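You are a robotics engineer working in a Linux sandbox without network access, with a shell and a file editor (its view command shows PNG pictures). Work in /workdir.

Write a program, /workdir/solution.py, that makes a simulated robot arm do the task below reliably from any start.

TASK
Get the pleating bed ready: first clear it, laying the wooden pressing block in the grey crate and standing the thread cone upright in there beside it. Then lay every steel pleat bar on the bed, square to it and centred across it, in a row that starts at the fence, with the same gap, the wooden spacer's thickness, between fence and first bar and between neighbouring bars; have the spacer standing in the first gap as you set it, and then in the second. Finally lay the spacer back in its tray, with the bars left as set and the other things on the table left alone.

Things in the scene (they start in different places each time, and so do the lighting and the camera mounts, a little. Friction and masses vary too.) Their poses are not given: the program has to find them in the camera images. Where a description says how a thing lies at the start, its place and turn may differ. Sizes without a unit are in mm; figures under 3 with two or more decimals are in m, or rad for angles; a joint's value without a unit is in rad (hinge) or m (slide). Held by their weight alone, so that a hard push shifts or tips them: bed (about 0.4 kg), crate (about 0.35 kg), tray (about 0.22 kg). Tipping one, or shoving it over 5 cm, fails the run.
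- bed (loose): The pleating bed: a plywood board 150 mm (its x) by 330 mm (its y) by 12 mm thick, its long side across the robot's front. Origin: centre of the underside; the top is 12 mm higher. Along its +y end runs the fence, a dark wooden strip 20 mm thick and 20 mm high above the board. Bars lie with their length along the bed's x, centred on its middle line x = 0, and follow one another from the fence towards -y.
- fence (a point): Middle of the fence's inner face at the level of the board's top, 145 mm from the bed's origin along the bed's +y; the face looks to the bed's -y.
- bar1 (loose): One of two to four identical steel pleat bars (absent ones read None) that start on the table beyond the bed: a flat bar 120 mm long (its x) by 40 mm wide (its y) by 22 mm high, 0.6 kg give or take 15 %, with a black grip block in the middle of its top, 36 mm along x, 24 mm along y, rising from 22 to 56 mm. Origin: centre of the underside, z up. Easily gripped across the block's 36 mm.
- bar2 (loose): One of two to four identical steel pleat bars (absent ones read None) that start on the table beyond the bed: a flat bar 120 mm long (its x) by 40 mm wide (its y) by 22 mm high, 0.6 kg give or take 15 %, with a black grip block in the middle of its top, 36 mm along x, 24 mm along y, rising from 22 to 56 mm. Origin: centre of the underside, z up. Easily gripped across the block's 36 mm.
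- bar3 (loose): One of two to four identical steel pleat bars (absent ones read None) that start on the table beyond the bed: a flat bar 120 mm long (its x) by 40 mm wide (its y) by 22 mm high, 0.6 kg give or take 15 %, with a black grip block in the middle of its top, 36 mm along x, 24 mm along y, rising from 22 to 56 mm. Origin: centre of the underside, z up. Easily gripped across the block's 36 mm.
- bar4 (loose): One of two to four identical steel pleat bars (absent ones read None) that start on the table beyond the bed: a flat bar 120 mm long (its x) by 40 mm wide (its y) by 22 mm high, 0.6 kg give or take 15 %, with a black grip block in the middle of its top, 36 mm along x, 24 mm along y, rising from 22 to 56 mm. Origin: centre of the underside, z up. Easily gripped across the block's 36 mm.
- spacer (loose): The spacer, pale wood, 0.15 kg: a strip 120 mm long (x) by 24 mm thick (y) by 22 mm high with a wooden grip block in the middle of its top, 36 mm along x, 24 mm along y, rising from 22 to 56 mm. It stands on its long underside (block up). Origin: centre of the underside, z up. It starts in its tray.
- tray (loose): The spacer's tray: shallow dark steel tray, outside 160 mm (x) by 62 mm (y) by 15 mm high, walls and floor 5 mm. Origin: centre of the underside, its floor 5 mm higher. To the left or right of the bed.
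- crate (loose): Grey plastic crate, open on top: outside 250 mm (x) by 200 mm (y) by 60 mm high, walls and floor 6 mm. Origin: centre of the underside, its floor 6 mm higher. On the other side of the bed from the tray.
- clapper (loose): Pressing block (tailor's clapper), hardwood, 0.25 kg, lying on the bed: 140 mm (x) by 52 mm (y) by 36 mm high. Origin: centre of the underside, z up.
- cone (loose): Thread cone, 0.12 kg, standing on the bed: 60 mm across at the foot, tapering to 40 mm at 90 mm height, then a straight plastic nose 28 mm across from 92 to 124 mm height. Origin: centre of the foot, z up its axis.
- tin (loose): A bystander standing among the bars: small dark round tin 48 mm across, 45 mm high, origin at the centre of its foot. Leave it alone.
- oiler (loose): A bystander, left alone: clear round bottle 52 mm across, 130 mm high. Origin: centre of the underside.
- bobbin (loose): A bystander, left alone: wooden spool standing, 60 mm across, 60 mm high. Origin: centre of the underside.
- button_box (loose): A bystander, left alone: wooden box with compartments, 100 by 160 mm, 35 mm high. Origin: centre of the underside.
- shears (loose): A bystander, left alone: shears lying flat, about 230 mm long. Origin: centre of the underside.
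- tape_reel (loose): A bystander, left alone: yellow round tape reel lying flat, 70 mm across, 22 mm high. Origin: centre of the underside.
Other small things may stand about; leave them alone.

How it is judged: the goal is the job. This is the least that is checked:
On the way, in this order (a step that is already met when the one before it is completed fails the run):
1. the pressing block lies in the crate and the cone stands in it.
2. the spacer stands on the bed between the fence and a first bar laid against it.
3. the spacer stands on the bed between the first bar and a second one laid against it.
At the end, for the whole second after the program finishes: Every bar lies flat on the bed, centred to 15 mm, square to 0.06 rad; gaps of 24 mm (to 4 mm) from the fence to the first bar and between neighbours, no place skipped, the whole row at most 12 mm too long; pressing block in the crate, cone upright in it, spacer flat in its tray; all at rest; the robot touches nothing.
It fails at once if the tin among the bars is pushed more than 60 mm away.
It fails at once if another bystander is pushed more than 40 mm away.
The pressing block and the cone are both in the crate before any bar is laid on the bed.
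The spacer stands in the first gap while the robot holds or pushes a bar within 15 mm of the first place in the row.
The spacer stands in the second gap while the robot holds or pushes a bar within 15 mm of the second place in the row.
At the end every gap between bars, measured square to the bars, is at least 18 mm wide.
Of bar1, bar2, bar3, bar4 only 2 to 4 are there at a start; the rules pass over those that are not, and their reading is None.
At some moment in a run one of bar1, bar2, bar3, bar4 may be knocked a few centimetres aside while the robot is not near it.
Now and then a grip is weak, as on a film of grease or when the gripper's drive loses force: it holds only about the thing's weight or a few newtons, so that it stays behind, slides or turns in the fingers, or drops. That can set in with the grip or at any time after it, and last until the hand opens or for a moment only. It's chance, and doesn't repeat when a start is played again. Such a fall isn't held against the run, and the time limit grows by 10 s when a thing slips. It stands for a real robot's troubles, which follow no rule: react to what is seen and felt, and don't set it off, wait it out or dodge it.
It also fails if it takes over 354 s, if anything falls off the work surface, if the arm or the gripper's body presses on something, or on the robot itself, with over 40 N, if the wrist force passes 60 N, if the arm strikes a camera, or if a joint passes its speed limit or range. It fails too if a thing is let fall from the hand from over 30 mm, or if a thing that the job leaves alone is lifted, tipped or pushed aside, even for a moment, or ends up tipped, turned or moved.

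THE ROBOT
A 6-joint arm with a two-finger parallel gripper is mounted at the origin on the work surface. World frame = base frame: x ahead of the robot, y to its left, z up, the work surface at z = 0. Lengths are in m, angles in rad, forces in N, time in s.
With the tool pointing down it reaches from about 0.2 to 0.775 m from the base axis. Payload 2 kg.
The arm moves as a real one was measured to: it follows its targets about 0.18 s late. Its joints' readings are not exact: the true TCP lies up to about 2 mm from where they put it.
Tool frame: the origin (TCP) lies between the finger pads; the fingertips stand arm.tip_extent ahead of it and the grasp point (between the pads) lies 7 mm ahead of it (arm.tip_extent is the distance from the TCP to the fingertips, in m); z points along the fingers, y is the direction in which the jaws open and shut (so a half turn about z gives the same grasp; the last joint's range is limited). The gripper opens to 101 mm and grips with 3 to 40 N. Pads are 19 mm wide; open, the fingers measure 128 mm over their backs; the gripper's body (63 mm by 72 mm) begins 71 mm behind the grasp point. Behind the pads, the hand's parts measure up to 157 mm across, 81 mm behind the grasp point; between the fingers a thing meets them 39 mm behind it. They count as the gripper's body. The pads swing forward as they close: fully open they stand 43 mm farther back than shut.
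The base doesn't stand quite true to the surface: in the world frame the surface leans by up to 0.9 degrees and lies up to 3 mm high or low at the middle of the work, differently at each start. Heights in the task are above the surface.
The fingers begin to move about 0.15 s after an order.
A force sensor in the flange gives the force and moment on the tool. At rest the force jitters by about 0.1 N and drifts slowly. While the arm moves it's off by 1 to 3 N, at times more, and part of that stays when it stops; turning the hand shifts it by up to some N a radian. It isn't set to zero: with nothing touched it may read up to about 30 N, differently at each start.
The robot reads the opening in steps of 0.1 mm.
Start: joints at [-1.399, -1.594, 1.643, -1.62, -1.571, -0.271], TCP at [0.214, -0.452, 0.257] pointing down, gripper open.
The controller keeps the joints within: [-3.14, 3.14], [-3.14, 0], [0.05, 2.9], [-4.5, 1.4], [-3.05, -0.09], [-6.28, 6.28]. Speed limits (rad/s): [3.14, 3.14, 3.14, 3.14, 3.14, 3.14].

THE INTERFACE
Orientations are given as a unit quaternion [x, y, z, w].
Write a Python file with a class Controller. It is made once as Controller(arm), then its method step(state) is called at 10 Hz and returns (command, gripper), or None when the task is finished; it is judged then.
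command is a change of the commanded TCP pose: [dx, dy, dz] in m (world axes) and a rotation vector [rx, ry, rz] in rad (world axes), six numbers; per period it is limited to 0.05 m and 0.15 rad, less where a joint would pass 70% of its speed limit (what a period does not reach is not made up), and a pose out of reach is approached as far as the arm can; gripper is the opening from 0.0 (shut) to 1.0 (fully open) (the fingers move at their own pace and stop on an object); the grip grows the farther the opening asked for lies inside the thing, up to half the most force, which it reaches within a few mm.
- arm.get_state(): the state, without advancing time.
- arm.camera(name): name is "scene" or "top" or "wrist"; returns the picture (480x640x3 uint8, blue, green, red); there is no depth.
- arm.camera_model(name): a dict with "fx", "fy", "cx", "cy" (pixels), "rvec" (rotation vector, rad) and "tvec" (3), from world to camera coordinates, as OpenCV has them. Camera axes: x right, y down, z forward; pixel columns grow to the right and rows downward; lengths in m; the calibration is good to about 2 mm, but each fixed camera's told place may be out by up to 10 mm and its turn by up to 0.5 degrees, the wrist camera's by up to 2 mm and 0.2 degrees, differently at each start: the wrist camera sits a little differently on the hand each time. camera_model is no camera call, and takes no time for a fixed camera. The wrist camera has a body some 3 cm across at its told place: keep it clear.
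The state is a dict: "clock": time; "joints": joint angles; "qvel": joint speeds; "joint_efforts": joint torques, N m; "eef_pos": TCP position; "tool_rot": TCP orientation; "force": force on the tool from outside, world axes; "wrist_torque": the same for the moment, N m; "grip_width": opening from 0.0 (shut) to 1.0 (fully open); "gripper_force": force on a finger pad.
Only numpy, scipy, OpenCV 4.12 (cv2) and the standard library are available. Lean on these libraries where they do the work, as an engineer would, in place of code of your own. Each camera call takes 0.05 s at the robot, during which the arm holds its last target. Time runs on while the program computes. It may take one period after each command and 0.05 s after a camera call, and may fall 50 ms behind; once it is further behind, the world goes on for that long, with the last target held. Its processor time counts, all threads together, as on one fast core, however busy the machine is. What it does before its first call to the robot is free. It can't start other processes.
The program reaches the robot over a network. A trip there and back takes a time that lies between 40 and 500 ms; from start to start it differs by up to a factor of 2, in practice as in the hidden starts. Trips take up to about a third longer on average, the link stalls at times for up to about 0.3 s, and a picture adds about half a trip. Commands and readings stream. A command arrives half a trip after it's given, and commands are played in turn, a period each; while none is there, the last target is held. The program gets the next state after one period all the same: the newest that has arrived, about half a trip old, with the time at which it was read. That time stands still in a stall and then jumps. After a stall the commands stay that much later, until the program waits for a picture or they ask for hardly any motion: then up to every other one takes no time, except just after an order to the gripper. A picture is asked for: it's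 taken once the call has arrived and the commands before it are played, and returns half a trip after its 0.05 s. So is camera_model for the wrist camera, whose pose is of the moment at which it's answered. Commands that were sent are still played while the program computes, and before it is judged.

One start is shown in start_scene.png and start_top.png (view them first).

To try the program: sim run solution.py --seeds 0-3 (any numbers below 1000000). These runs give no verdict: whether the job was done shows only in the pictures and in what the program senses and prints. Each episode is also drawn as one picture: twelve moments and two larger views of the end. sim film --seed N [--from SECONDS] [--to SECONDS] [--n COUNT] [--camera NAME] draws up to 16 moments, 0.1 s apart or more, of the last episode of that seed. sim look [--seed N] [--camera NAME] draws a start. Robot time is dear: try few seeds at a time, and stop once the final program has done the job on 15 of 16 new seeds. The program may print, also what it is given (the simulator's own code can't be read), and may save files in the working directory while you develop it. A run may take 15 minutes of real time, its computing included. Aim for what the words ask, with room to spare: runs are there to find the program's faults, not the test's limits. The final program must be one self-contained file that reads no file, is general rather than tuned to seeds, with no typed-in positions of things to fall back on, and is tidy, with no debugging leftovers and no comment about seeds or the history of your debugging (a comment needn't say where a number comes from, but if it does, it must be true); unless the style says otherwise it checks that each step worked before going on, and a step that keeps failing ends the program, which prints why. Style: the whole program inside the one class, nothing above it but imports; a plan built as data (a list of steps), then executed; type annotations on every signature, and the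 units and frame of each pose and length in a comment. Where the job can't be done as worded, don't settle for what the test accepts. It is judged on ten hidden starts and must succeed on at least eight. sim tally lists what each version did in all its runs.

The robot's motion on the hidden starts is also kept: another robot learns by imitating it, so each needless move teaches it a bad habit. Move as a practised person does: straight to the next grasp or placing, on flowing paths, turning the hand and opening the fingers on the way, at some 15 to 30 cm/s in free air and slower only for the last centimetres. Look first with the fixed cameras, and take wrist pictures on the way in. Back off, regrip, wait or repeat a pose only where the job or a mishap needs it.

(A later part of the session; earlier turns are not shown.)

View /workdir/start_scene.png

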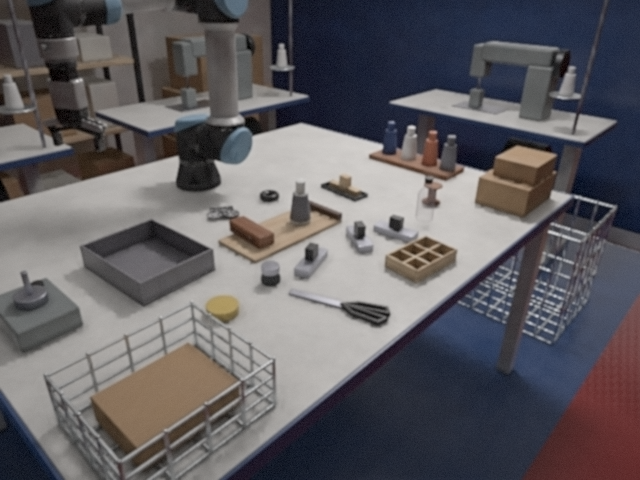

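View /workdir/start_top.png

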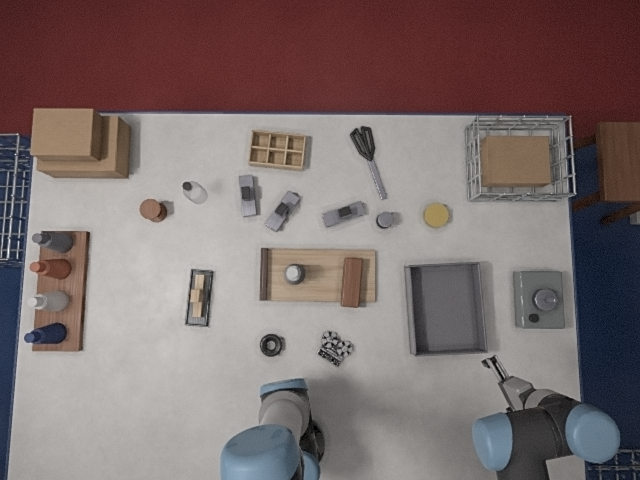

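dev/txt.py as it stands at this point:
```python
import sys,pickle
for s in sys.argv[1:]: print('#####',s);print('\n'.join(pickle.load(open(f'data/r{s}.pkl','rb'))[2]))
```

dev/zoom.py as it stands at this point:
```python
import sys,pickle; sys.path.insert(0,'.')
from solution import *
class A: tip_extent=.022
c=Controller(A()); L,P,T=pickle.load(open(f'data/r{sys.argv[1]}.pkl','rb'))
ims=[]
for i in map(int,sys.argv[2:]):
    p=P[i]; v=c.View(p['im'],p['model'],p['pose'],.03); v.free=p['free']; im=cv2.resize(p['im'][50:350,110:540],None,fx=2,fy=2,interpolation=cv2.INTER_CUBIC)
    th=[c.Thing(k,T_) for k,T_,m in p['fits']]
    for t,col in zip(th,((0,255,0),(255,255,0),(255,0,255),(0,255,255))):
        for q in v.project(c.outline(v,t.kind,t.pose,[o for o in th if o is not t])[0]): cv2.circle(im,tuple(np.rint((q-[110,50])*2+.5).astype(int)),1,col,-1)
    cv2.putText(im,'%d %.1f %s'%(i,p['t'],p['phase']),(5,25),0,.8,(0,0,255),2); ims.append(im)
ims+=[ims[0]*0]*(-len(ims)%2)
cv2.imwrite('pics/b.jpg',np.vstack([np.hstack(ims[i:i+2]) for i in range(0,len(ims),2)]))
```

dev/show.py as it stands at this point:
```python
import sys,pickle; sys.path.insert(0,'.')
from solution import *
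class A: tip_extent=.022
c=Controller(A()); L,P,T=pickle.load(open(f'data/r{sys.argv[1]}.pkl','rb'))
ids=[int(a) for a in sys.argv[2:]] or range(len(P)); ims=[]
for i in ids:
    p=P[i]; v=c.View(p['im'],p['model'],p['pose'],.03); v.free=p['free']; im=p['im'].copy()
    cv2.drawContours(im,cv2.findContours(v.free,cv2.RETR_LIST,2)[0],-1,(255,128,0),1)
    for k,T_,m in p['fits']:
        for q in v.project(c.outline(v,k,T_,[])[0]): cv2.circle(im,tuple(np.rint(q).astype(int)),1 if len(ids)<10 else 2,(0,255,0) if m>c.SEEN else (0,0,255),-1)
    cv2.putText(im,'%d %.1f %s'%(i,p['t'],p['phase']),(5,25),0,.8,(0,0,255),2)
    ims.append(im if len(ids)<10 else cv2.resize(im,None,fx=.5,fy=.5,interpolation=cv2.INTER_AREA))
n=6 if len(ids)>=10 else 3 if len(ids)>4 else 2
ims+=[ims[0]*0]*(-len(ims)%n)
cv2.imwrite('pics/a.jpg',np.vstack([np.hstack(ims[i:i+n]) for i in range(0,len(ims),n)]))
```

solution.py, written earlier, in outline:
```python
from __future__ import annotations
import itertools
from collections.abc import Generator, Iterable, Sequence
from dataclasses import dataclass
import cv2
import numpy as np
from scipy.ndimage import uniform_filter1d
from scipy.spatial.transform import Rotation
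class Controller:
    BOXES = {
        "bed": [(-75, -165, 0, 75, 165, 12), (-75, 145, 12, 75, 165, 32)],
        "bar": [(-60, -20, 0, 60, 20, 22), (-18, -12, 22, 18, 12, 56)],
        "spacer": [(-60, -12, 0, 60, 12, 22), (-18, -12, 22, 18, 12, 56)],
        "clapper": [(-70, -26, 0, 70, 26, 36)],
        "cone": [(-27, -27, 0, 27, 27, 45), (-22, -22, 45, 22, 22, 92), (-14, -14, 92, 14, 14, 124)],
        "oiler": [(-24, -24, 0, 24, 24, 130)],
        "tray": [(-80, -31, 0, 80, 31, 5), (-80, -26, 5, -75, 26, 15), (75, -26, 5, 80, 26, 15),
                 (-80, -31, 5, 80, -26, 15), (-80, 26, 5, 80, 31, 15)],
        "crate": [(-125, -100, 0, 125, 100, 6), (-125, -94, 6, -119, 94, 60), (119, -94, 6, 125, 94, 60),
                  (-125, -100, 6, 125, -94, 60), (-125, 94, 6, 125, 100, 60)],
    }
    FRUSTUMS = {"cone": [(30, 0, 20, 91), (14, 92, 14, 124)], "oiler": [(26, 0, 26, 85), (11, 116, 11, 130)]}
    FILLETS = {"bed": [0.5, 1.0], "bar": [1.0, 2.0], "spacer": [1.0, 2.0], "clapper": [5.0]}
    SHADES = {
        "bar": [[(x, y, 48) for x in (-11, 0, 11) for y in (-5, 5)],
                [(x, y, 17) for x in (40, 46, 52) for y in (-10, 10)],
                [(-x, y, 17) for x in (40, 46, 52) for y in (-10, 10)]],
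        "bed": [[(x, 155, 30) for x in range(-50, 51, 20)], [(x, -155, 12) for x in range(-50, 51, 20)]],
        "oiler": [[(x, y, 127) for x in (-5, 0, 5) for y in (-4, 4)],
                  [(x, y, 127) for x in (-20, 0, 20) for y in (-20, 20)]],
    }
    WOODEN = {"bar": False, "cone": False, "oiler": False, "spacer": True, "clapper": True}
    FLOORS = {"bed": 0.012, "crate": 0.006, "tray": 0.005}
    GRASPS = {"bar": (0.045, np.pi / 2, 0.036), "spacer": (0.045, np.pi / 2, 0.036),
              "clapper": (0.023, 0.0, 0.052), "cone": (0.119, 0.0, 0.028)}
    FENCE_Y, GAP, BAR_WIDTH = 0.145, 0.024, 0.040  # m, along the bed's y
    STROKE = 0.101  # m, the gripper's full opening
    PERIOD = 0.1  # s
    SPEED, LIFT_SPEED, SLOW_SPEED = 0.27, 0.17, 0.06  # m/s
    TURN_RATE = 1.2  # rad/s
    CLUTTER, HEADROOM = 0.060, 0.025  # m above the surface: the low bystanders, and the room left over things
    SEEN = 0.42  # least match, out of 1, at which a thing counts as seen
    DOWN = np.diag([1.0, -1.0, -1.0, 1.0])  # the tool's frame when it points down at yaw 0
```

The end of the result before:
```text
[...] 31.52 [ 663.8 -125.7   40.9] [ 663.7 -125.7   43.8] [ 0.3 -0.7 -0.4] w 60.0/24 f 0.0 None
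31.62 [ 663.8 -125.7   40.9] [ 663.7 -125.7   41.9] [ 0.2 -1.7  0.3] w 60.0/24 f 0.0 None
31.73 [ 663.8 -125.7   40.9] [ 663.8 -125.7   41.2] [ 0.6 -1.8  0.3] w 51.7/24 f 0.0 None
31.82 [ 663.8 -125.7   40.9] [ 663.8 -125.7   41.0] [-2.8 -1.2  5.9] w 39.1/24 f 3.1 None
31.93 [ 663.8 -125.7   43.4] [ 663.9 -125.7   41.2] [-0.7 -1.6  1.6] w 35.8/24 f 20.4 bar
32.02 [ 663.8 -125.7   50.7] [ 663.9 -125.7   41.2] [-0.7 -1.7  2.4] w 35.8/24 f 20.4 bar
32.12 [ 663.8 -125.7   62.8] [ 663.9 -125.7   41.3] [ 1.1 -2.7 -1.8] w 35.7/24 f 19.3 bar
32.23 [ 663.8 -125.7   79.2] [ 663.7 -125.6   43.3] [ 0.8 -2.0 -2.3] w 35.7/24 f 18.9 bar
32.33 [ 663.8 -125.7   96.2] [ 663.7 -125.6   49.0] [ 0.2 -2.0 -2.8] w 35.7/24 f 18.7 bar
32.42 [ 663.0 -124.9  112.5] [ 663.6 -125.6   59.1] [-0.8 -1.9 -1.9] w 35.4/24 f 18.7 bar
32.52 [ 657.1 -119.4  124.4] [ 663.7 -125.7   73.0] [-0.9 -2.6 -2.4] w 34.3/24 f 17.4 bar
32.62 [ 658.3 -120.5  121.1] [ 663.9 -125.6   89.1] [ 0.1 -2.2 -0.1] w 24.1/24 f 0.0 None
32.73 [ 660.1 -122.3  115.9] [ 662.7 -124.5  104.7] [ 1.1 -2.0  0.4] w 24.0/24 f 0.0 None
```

```bash
cd /workdir; python3 dev/txt.py 3 | tail -16 | head -9; cat > dev/held.py <<'E'
import sys,pickle; sys.path.insert(0,'.')
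from solution import *
cv2.setNumThreads(1)
class A: tip_extent=.022
class C(Controller):
    def refine(s,*a): r=super().refine(*a); s.rec.append(r.match); return r
c=C(A())
for seed in sys.argv[1:]:
  L,P,T=pickle.load(open(f'data/r{seed}.pkl','rb'))
  for i,p in enumerate(P):
    if not p['fits'] or p['fits'][0][0] not in c.GRASPS or p['state']['gripper_force']<1: continue
    c.state=p['state']; c.neutral=p['neutral']; c.arm.camera=lambda n:p['im']; c.arm.get_state=lambda:p['state']; c.wrist_model=p['model']; tool=c.tool_pose(); c.mount=c.relative(tool,p['pose'])
    v=c.wrist_view(); k,T0,_=p['fits'][0]; out=[]
    for ang,dz in ((0,0),(.2,0),(-.2,0),(0,-.006),(.3,-.015)):
        c.in_hand=c.frame(z=dz)@c.rigid(Rotation.from_euler('y',ang),[0,0,0])@c.relative(tool,T0); c.held=c.Thing(k,tool@c.in_hand); c.rec=[]
        c.track_held(v); e=c.relative(T0,c.held.pose)
        out.append('%.2f/%.2f %4.1f %5.2f'%(max(c.rec[:2]),max(c.rec[2:]or[0]),np.linalg.norm(e[:3,3])*1e3,Rotation.from_matrix(e[:3,:3]).magnitude()))
    print(seed,'%2d'%i,'%-7s'%k,' | '.join(out))
E
python3 dev/held.py 1 2 3 4; python3 dev/zoom.py 4 3 24 27 28
```

View /workdir/pics/b.jpg

```text
70.7    result [-0.3 -0.   0.8] -0.001
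70.7 == spacer into the tray lag 0.36 [10.6  4.4 -9.9]
72.3    track bed 0.73 [-2.6 -6.3  0.1] -0.001 cpu 0.02
72.3    track bar 0.54 [0.1 7.1 0.1] -0.077 cpu 0.02
72.3    track bar 0.46 [0.5 0.1 0.3] -0.041 cpu 0.02
72.3    track spacer 0.79 [-2.3  5.  -0.1] 0.028 cpu 0.05
72.3    result [  19.4 -287.4    8.1] 0.026
72.3 == spacer out of the way lag 0.36 [10.7  4.3 -9.9]
73.1    track bed 0.91 [0.7 7.7 0.3] 0.009 cpu 0.02
1  2 cone    0.47/0.57  5.8  0.04 | 0.37/0.57  5.8  0.04 | 0.27/0.57  5.8  0.04 | 0.52/0.57  5.8  0.03 | 0.21/0.52  4.4  0.01
1  5 clapper 0.88/0.89  0.8  0.00 | 0.67/0.89  3.3  0.00 | 0.76/0.89  3.3  0.00 | 0.86/0.89  5.5  0.01 | 0.41/0.89  3.3  0.00
1  8 spacer  0.73/0.66  0.1  0.00 | 0.47/0.66  1.3  0.04 | 0.61/0.66  9.9  0.20 | 0.44/0.72  0.1  0.00 | 0.30/0.72  0.2  0.01
1 11 bar     0.76/0.76  0.1  0.00 | 0.42/0.76  0.6  0.00 | 0.69/0.76  0.6  0.00 | 0.77/0.76  1.6  0.00 | 0.25/0.77  0.2  0.00
1 14 spacer  0.68/0.68  0.1  0.00 | 0.42/0.68  0.4  0.01 | 0.59/0.68  0.4  0.01 | 0.65/0.67  2.9  0.00 | 0.19/0.67  0.2  0.01
1 17 bar     0.73/0.72  0.1  0.00 | 0.37/0.72  0.3  0.00 | 0.70/0.72  8.9  0.20 | 0.75/0.72  1.9  0.00 | 0.32/0.72  0.3  0.00
1 20 spacer  0.90/0.90  0.1  0.00 | 0.52/0.90  0.2  0.01 | 0.67/0.90  0.2  0.01 | 0.61/0.90  0.2  0.01 | 0.43/0.90  0.2  0.01
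2  2 cone    0.64/0.67  0.5  0.00 | 0.40/0.67  6.3  0.03 | 0.27/0.67  6.3  0.03 | 0.66/0.67  5.7  0.03 | 0.25/0.67  6.3  0.03
2  5 clapper 0.86/0.87  0.2  0.00 | 0.68/0.87  5.3  0.10 | 0.79/0.87  5.3  0.10 | 0.75/0.88  2.1  0.03 | 0.54/0.87  2.0  0.06
2  8 spacer  0.82/0.82  0.1  0.00 | 0.57/0.82  0.2  0.02 | 0.64/0.82  0.2  0.02 | 0.79/0.82  1.4  0.00 | 0.29/0.82  0.2  0.02
2 11 bar     0.82/0.82  0.0  0.00 | 0.57/0.82  0.0  0.00 | 0.78/0.82  8.4  0.20 | 0.61/0.82  0.0  0.00 | 0.28/0.82  0.0  0.00
2 14 spacer  0.81/0.80  0.2  0.00 | 0.47/0.80  0.3  0.02 | 0.67/0.80  0.3  0.02 | 0.76/0.79  1.8  0.00 | 0.28/0.80  0.2  0.02
2 17 bar     0.80/0.81  0.1  0.00 | 0.57/0.81  0.4  0.01 | 0.74/0.81  0.4  0.01 | 0.58/0.81  0.4  0.01 | 0.30/0.81  0.4  0.01
2 20 bar     0.83/0.83  0.0  0.00 | 0.35/0.83  0.0  0.00 | 0.70/0.83  0.0  0.00 | 0.60/0.83  0.0  0.00 | 0.37/0.83  0.0  0.00
2 23 spacer  0.93/0.93  0.2  0.00 | 0.39/0.93  0.1  0.00 | 0.70/0.93  0.1  0.00 | 0.75/0.93  0.1  0.00 | 0.54/0.93  0.1  0.00
3  2 cone    0.65/0.58  0.3  0.00 | 0.32/0.58  5.1  0.02 | 0.17/0.58  5.1  0.02 | 0.60/0.59  5.5  0.00 | 0.22/0.59  5.0  0.02
3  5 clapper 0.87/0.88  0.3  0.00 | 0.65/0.88  2.0  0.04 | 0.82/0.88  7.1  0.20 | 0.85/0.88  4.9  0.01 | 0.41/0.88  2.0  0.04
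3  8 spacer  0.74/0.72  0.3  0.01 | 0.43/0.72  0.9  0.03 | 0.63/0.72  0.9  0.03 | 0.59/0.72  1.0  0.03 | 0.30/0.72  0.9  0.03
3 12 bar     0.76/0.74  0.2  0.00 | 0.46/0.74  9.0  0.20 | 0.73/0.74  9.0  0.20 | 0.75/0.77  1.9  0.00 | 0.33/0.77  0.4  0.01
3 15 spacer  0.68/0.70  0.3  0.00 | 0.34/0.70  9.8  0.30 | 0.70/0.70  9.4  0.20 | 0.69/0.76  9.5  0.40 | 0.25/0.70  9.7  0.31
3 18 bar     0.74/0.73  0.2  0.00 | 0.51/0.73  9.0  0.31 | 0.74/0.73  8.8  0.20 | 0.61/0.76  1.4  0.01 | 0.33/0.77  0.4  0.00
3 21 bar     0.75/0.76  0.3  0.00 | 0.34/0.76  0.4  0.01 | 0.72/0.76  9.1  0.20 | 0.74/0.76  2.1  0.00 | 0.31/0.76  0.4  0.01
3 24 bar     0.77/0.76  0.2  0.00 | 0.33/0.76  0.9  0.01 | 0.72/0.76  9.0  0.20 | 0.57/0.76  9.2  0.32 | 0.22/0.76  0.8  0.01
3 28 spacer  0.88/0.89  0.2  0.00 | 0.54/0.89  0.4  0.01 | 0.68/0.89  0.4  0.01 | 0.86/0.89  2.8  0.00 | 0.53/0.89  0.4  0.01
4  3 cone    0.51/0.59  5.6  0.02 | 0.30/0.59  5.6  0.02 | 0.36/0.59  5.6  0.02 | 0.55/0.58  5.9  0.00 | 0.19/0.54  8.3  0.02
4  6 clapper 0.88/0.90  0.0  0.00 | 0.68/0.90  1.3  0.04 | 0.84/0.90  3.5  0.20 | 0.82/0.90  1.2  0.04 | 0.42/0.90  1.3  0.04
4  9 spacer  0.91/0.91  0.0  0.00 | 0.37/0.91  0.2  0.01 | 0.70/0.91  0.2  0.01 | 0.91/0.91  1.2  0.00 | 0.46/0.91  0.3  0.01
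4 12 bar     0.73/0.74  0.1  0.00 | 0.36/0.74  0.1  0.00 | 0.70/0.74  9.5  0.20 | 0.55/0.74  0.1  0.00 | 0.25/0.73  0.1  0.00
4 15 spacer  0.87/0.86  0.0  0.00 | 0.46/0.86  0.2  0.01 | 0.68/0.86  0.2  0.01 | 0.86/0.86  1.0  0.00 | 0.30/0.86  0.2  0.01
4 18 bar     0.70/0.70  0.2  0.00 | 0.42/0.70  0.6  0.01 | 0.70/0.70  9.3  0.20 | 0.54/0.71  0.7  0.01 | 0.10/0.69  9.6  0.21
4 21 bar     0.73/0.74  0.0  0.00 | 0.30/0.74  0.1  0.00 | 0.72/0.74  9.5  0.20 | 0.63/0.75  9.3  0.21 | 0.21/0.75  9.3  0.21
4 24 bar     0.76/0.76  0.1  0.00 | 0.54/0.76  0.3  0.00 | 0.57/0.76  0.3  0.00 | 0.59/0.75  0.6  0.02 | 0.30/0.75  0.7  0.00
4 25 bar     0.84/0.84  0.0  0.00 | 0.39/0.84  0.0  0.00 | 0.64/0.84  0.0  0.00 | 0.54/0.84  0.0  0.00 | 0.26/0.84  0.0  0.00
4 29 bar     0.74/0.74  0.0  0.00 | 0.39/0.74  1.0  0.01 | 0.62/0.74  1.0  0.01 | 0.74/0.74  1.7  0.00 | 0.39/0.74  1.0  0.01
4 32 spacer  0.86/0.83  0.2  0.00 | 0.56/0.83  0.3  0.00 | 0.64/0.83  0.3  0.00 | 0.55/0.83  0.4  0.00 | 0.40/0.83  0.3  0.00
4 35 bar     0.72/0.72  0.2  0.00 | 0.29/0.72  0.2  0.00 | 0.72/0.72  8.9  0.20 | 0.54/0.72  0.2  0.00 | 0.32/0.72  0.2  0.00
4 36 bar     0.80/0.79  0.0  0.00 | 0.46/0.79  0.2  0.01 | 0.61/0.79  0.2  0.01 | 0.81/0.79  0.9  0.00 | 0.28/0.79  0.1  0.00
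```

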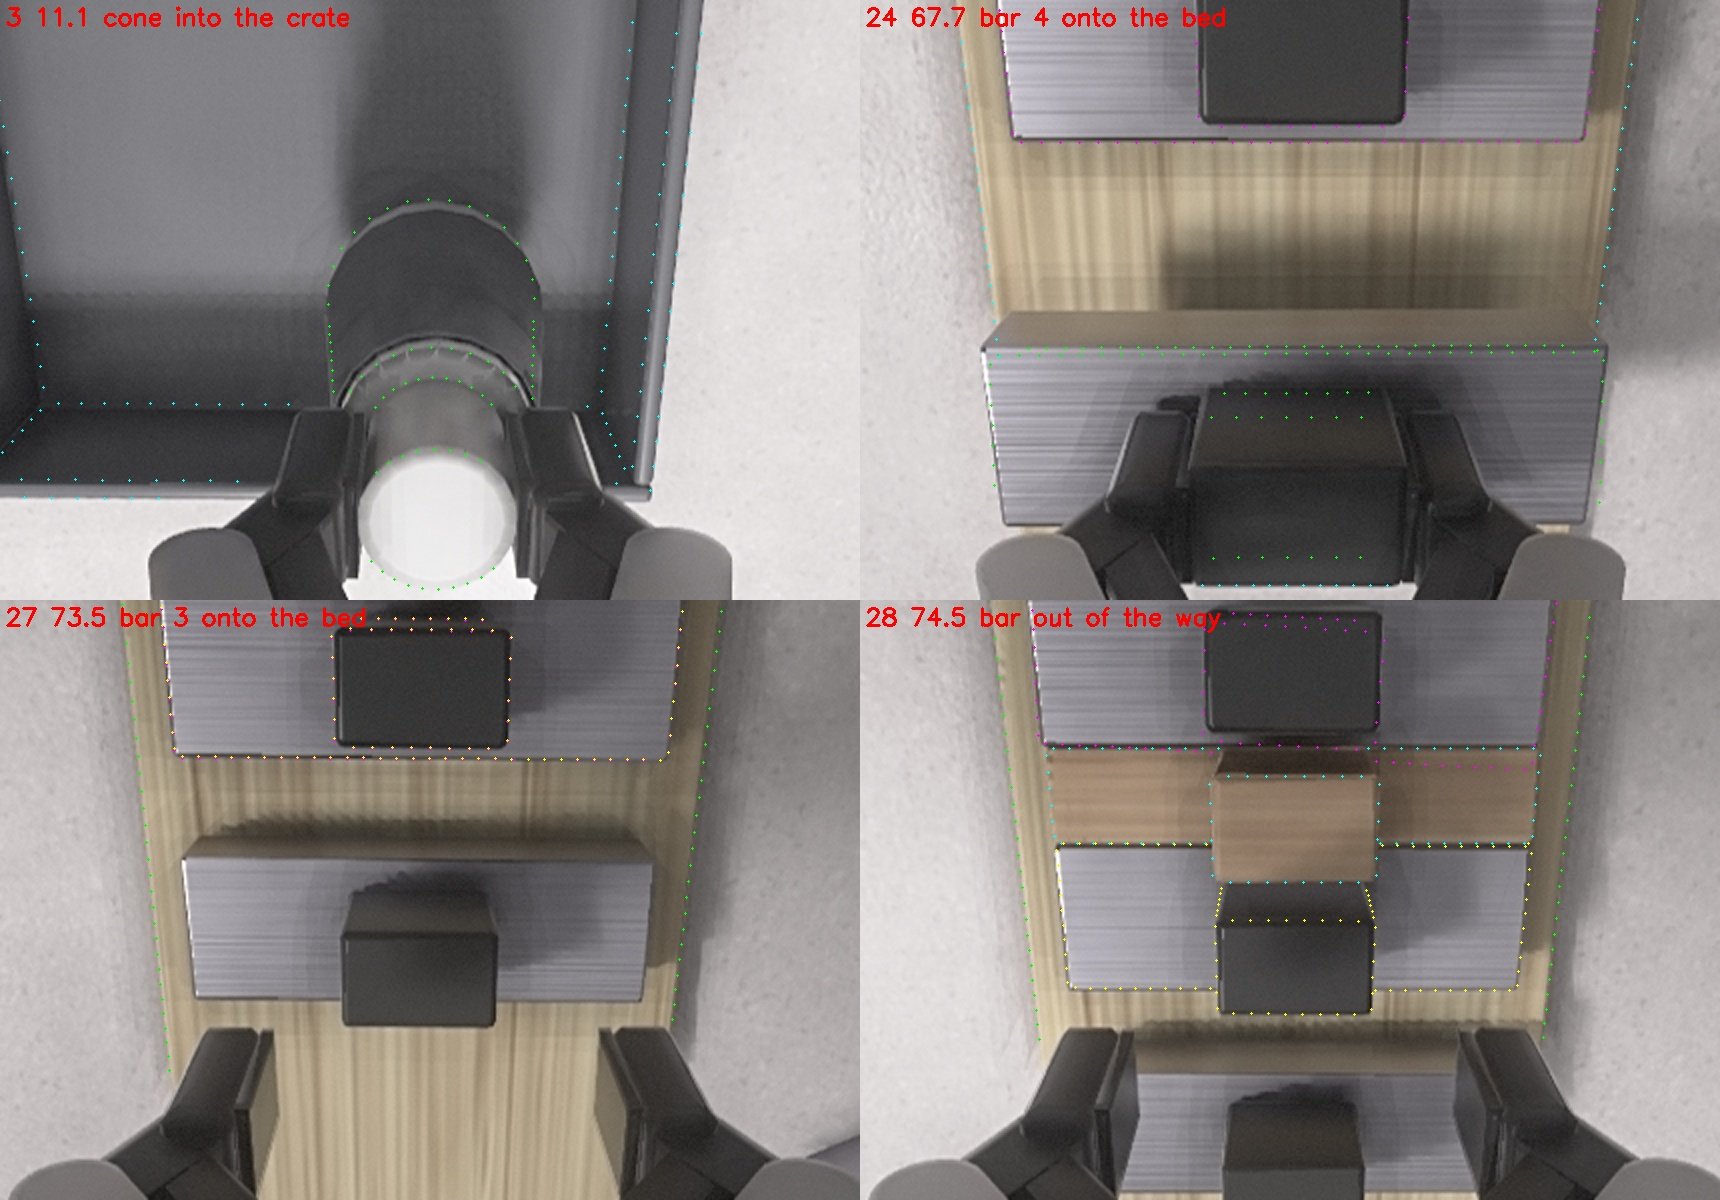

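```bash
cd /workdir; python3 dev/show.py 3 25 26 27 3; cat > dev/cone.py <<'E'
import sys,pickle; sys.path.insert(0,'.')
from solution import *
class A: tip_extent=.022
c=Controller(A()); S=[]
for seed in range(5):
  L,P,T=pickle.load(open(f'data/r{seed}.pkl','rb'))
  for p in P:
    for k,T0,m in p['fits']:
      if k=='cone': v=c.View(p['im'],p['model'],p['pose'],.035); v.free=p['free']; S.append((v,T0,p['neutral']))
for F in ([(30,0,20,91),(14,92,14,124)],[(30,0,21,91),(14,92,14,124)],[(30,0,22,90),(14,92,14,124)],[(30,2,22,90),(14,92,13.5,123)],[(30,2,21,90),(14,92,13.5,123)],[(30,2,21.5,86),(14,92,13.5,123)],[(30,4,22,86),(14,92,13.5,123)],[(31,2,22,90),(14,92,13.5,123)],[(30,2,22,90),(14,92,14,122)]):
  c.FRUSTUMS={'cone':F}; r=[]
  for v,T0,n in S:
    c.neutral=n; t=c.find(v,'cone',[T0],.004,0,[],.003); r.append((t.match,(t.pose-T0)[2,3]*1e3))
  r=np.array(r); print(F,r.mean(0).round(2),r[:,0].min().round(2),r[:,1].round(0))
E
python3 dev/cone.py
```

View /workdir/pics/a.jpg

```text
[(30, 0, 20, 91), (14, 92, 14, 124)] [0.65 1.54] 0.45 [ 2.  1.  0. -3.  4.  0.  3.  3.  0. -1.  2.  0.  4.  4.  3.  2.]
[(30, 0, 21, 91), (14, 92, 14, 124)] [ 0.67 -1.  ] 0.47 [-1. -2. -3. -2. -1. -2.  2.  1. -0. -3.  0.  0. -3. -1. -0. -1.]
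[(30, 0, 22, 90), (14, 92, 14, 124)] [ 0.65 -3.51] 0.51 [-8. -2. -4. -7. -3. -4. -7.  1. -0. -5.  0. -1. -7. -7. -1. -3.]
[(30, 2, 22, 90), (14, 92, 13.5, 123)] [ 0.66 -1.2 ] 0.47 [-4. -4. -3. -3.  0. -2. -4.  4.  4. -1.  3. -3. -4. -3.  1.  0.]
[(30, 2, 21, 90), (14, 92, 13.5, 123)] [0.67 1.68] 0.52 [-0.  4.  0.  0.  2.  1.  1.  4.  4. -2.  4.  4. -1.  0.  2.  3.]
[(30, 2, 21.5, 86), (14, 92, 13.5, 123)] [ 0.66 -0.64] 0.54 [-3. -4. -2. -3. -2. -4. -3.  5.  4. -0.  4.  4. -3. -3. -2.  2.]
[(30, 4, 22, 86), (14, 92, 13.5, 123)] [ 0.66 -1.2 ] 0.56 [-3. -2. -4. -5. -4. -4. -3.  5.  4.  0.  3.  1. -4. -4. -0.  2.]
[(31, 2, 22, 90), (14, 92, 13.5, 123)] [ 0.66 -2.92] 0.53 [-5. -1. -5. -7. -1. -2. -4. -0.  2. -5.  1. -2. -5. -5. -1. -6.]
[(30, 2, 22, 90), (14, 92, 14, 122)] [ 0.65 -0.88] 0.51 [-5. -2. -2. -5.  1. -1. -1.  5.  3. -2.  2.  0. -4. -4.  2. -1.]
```

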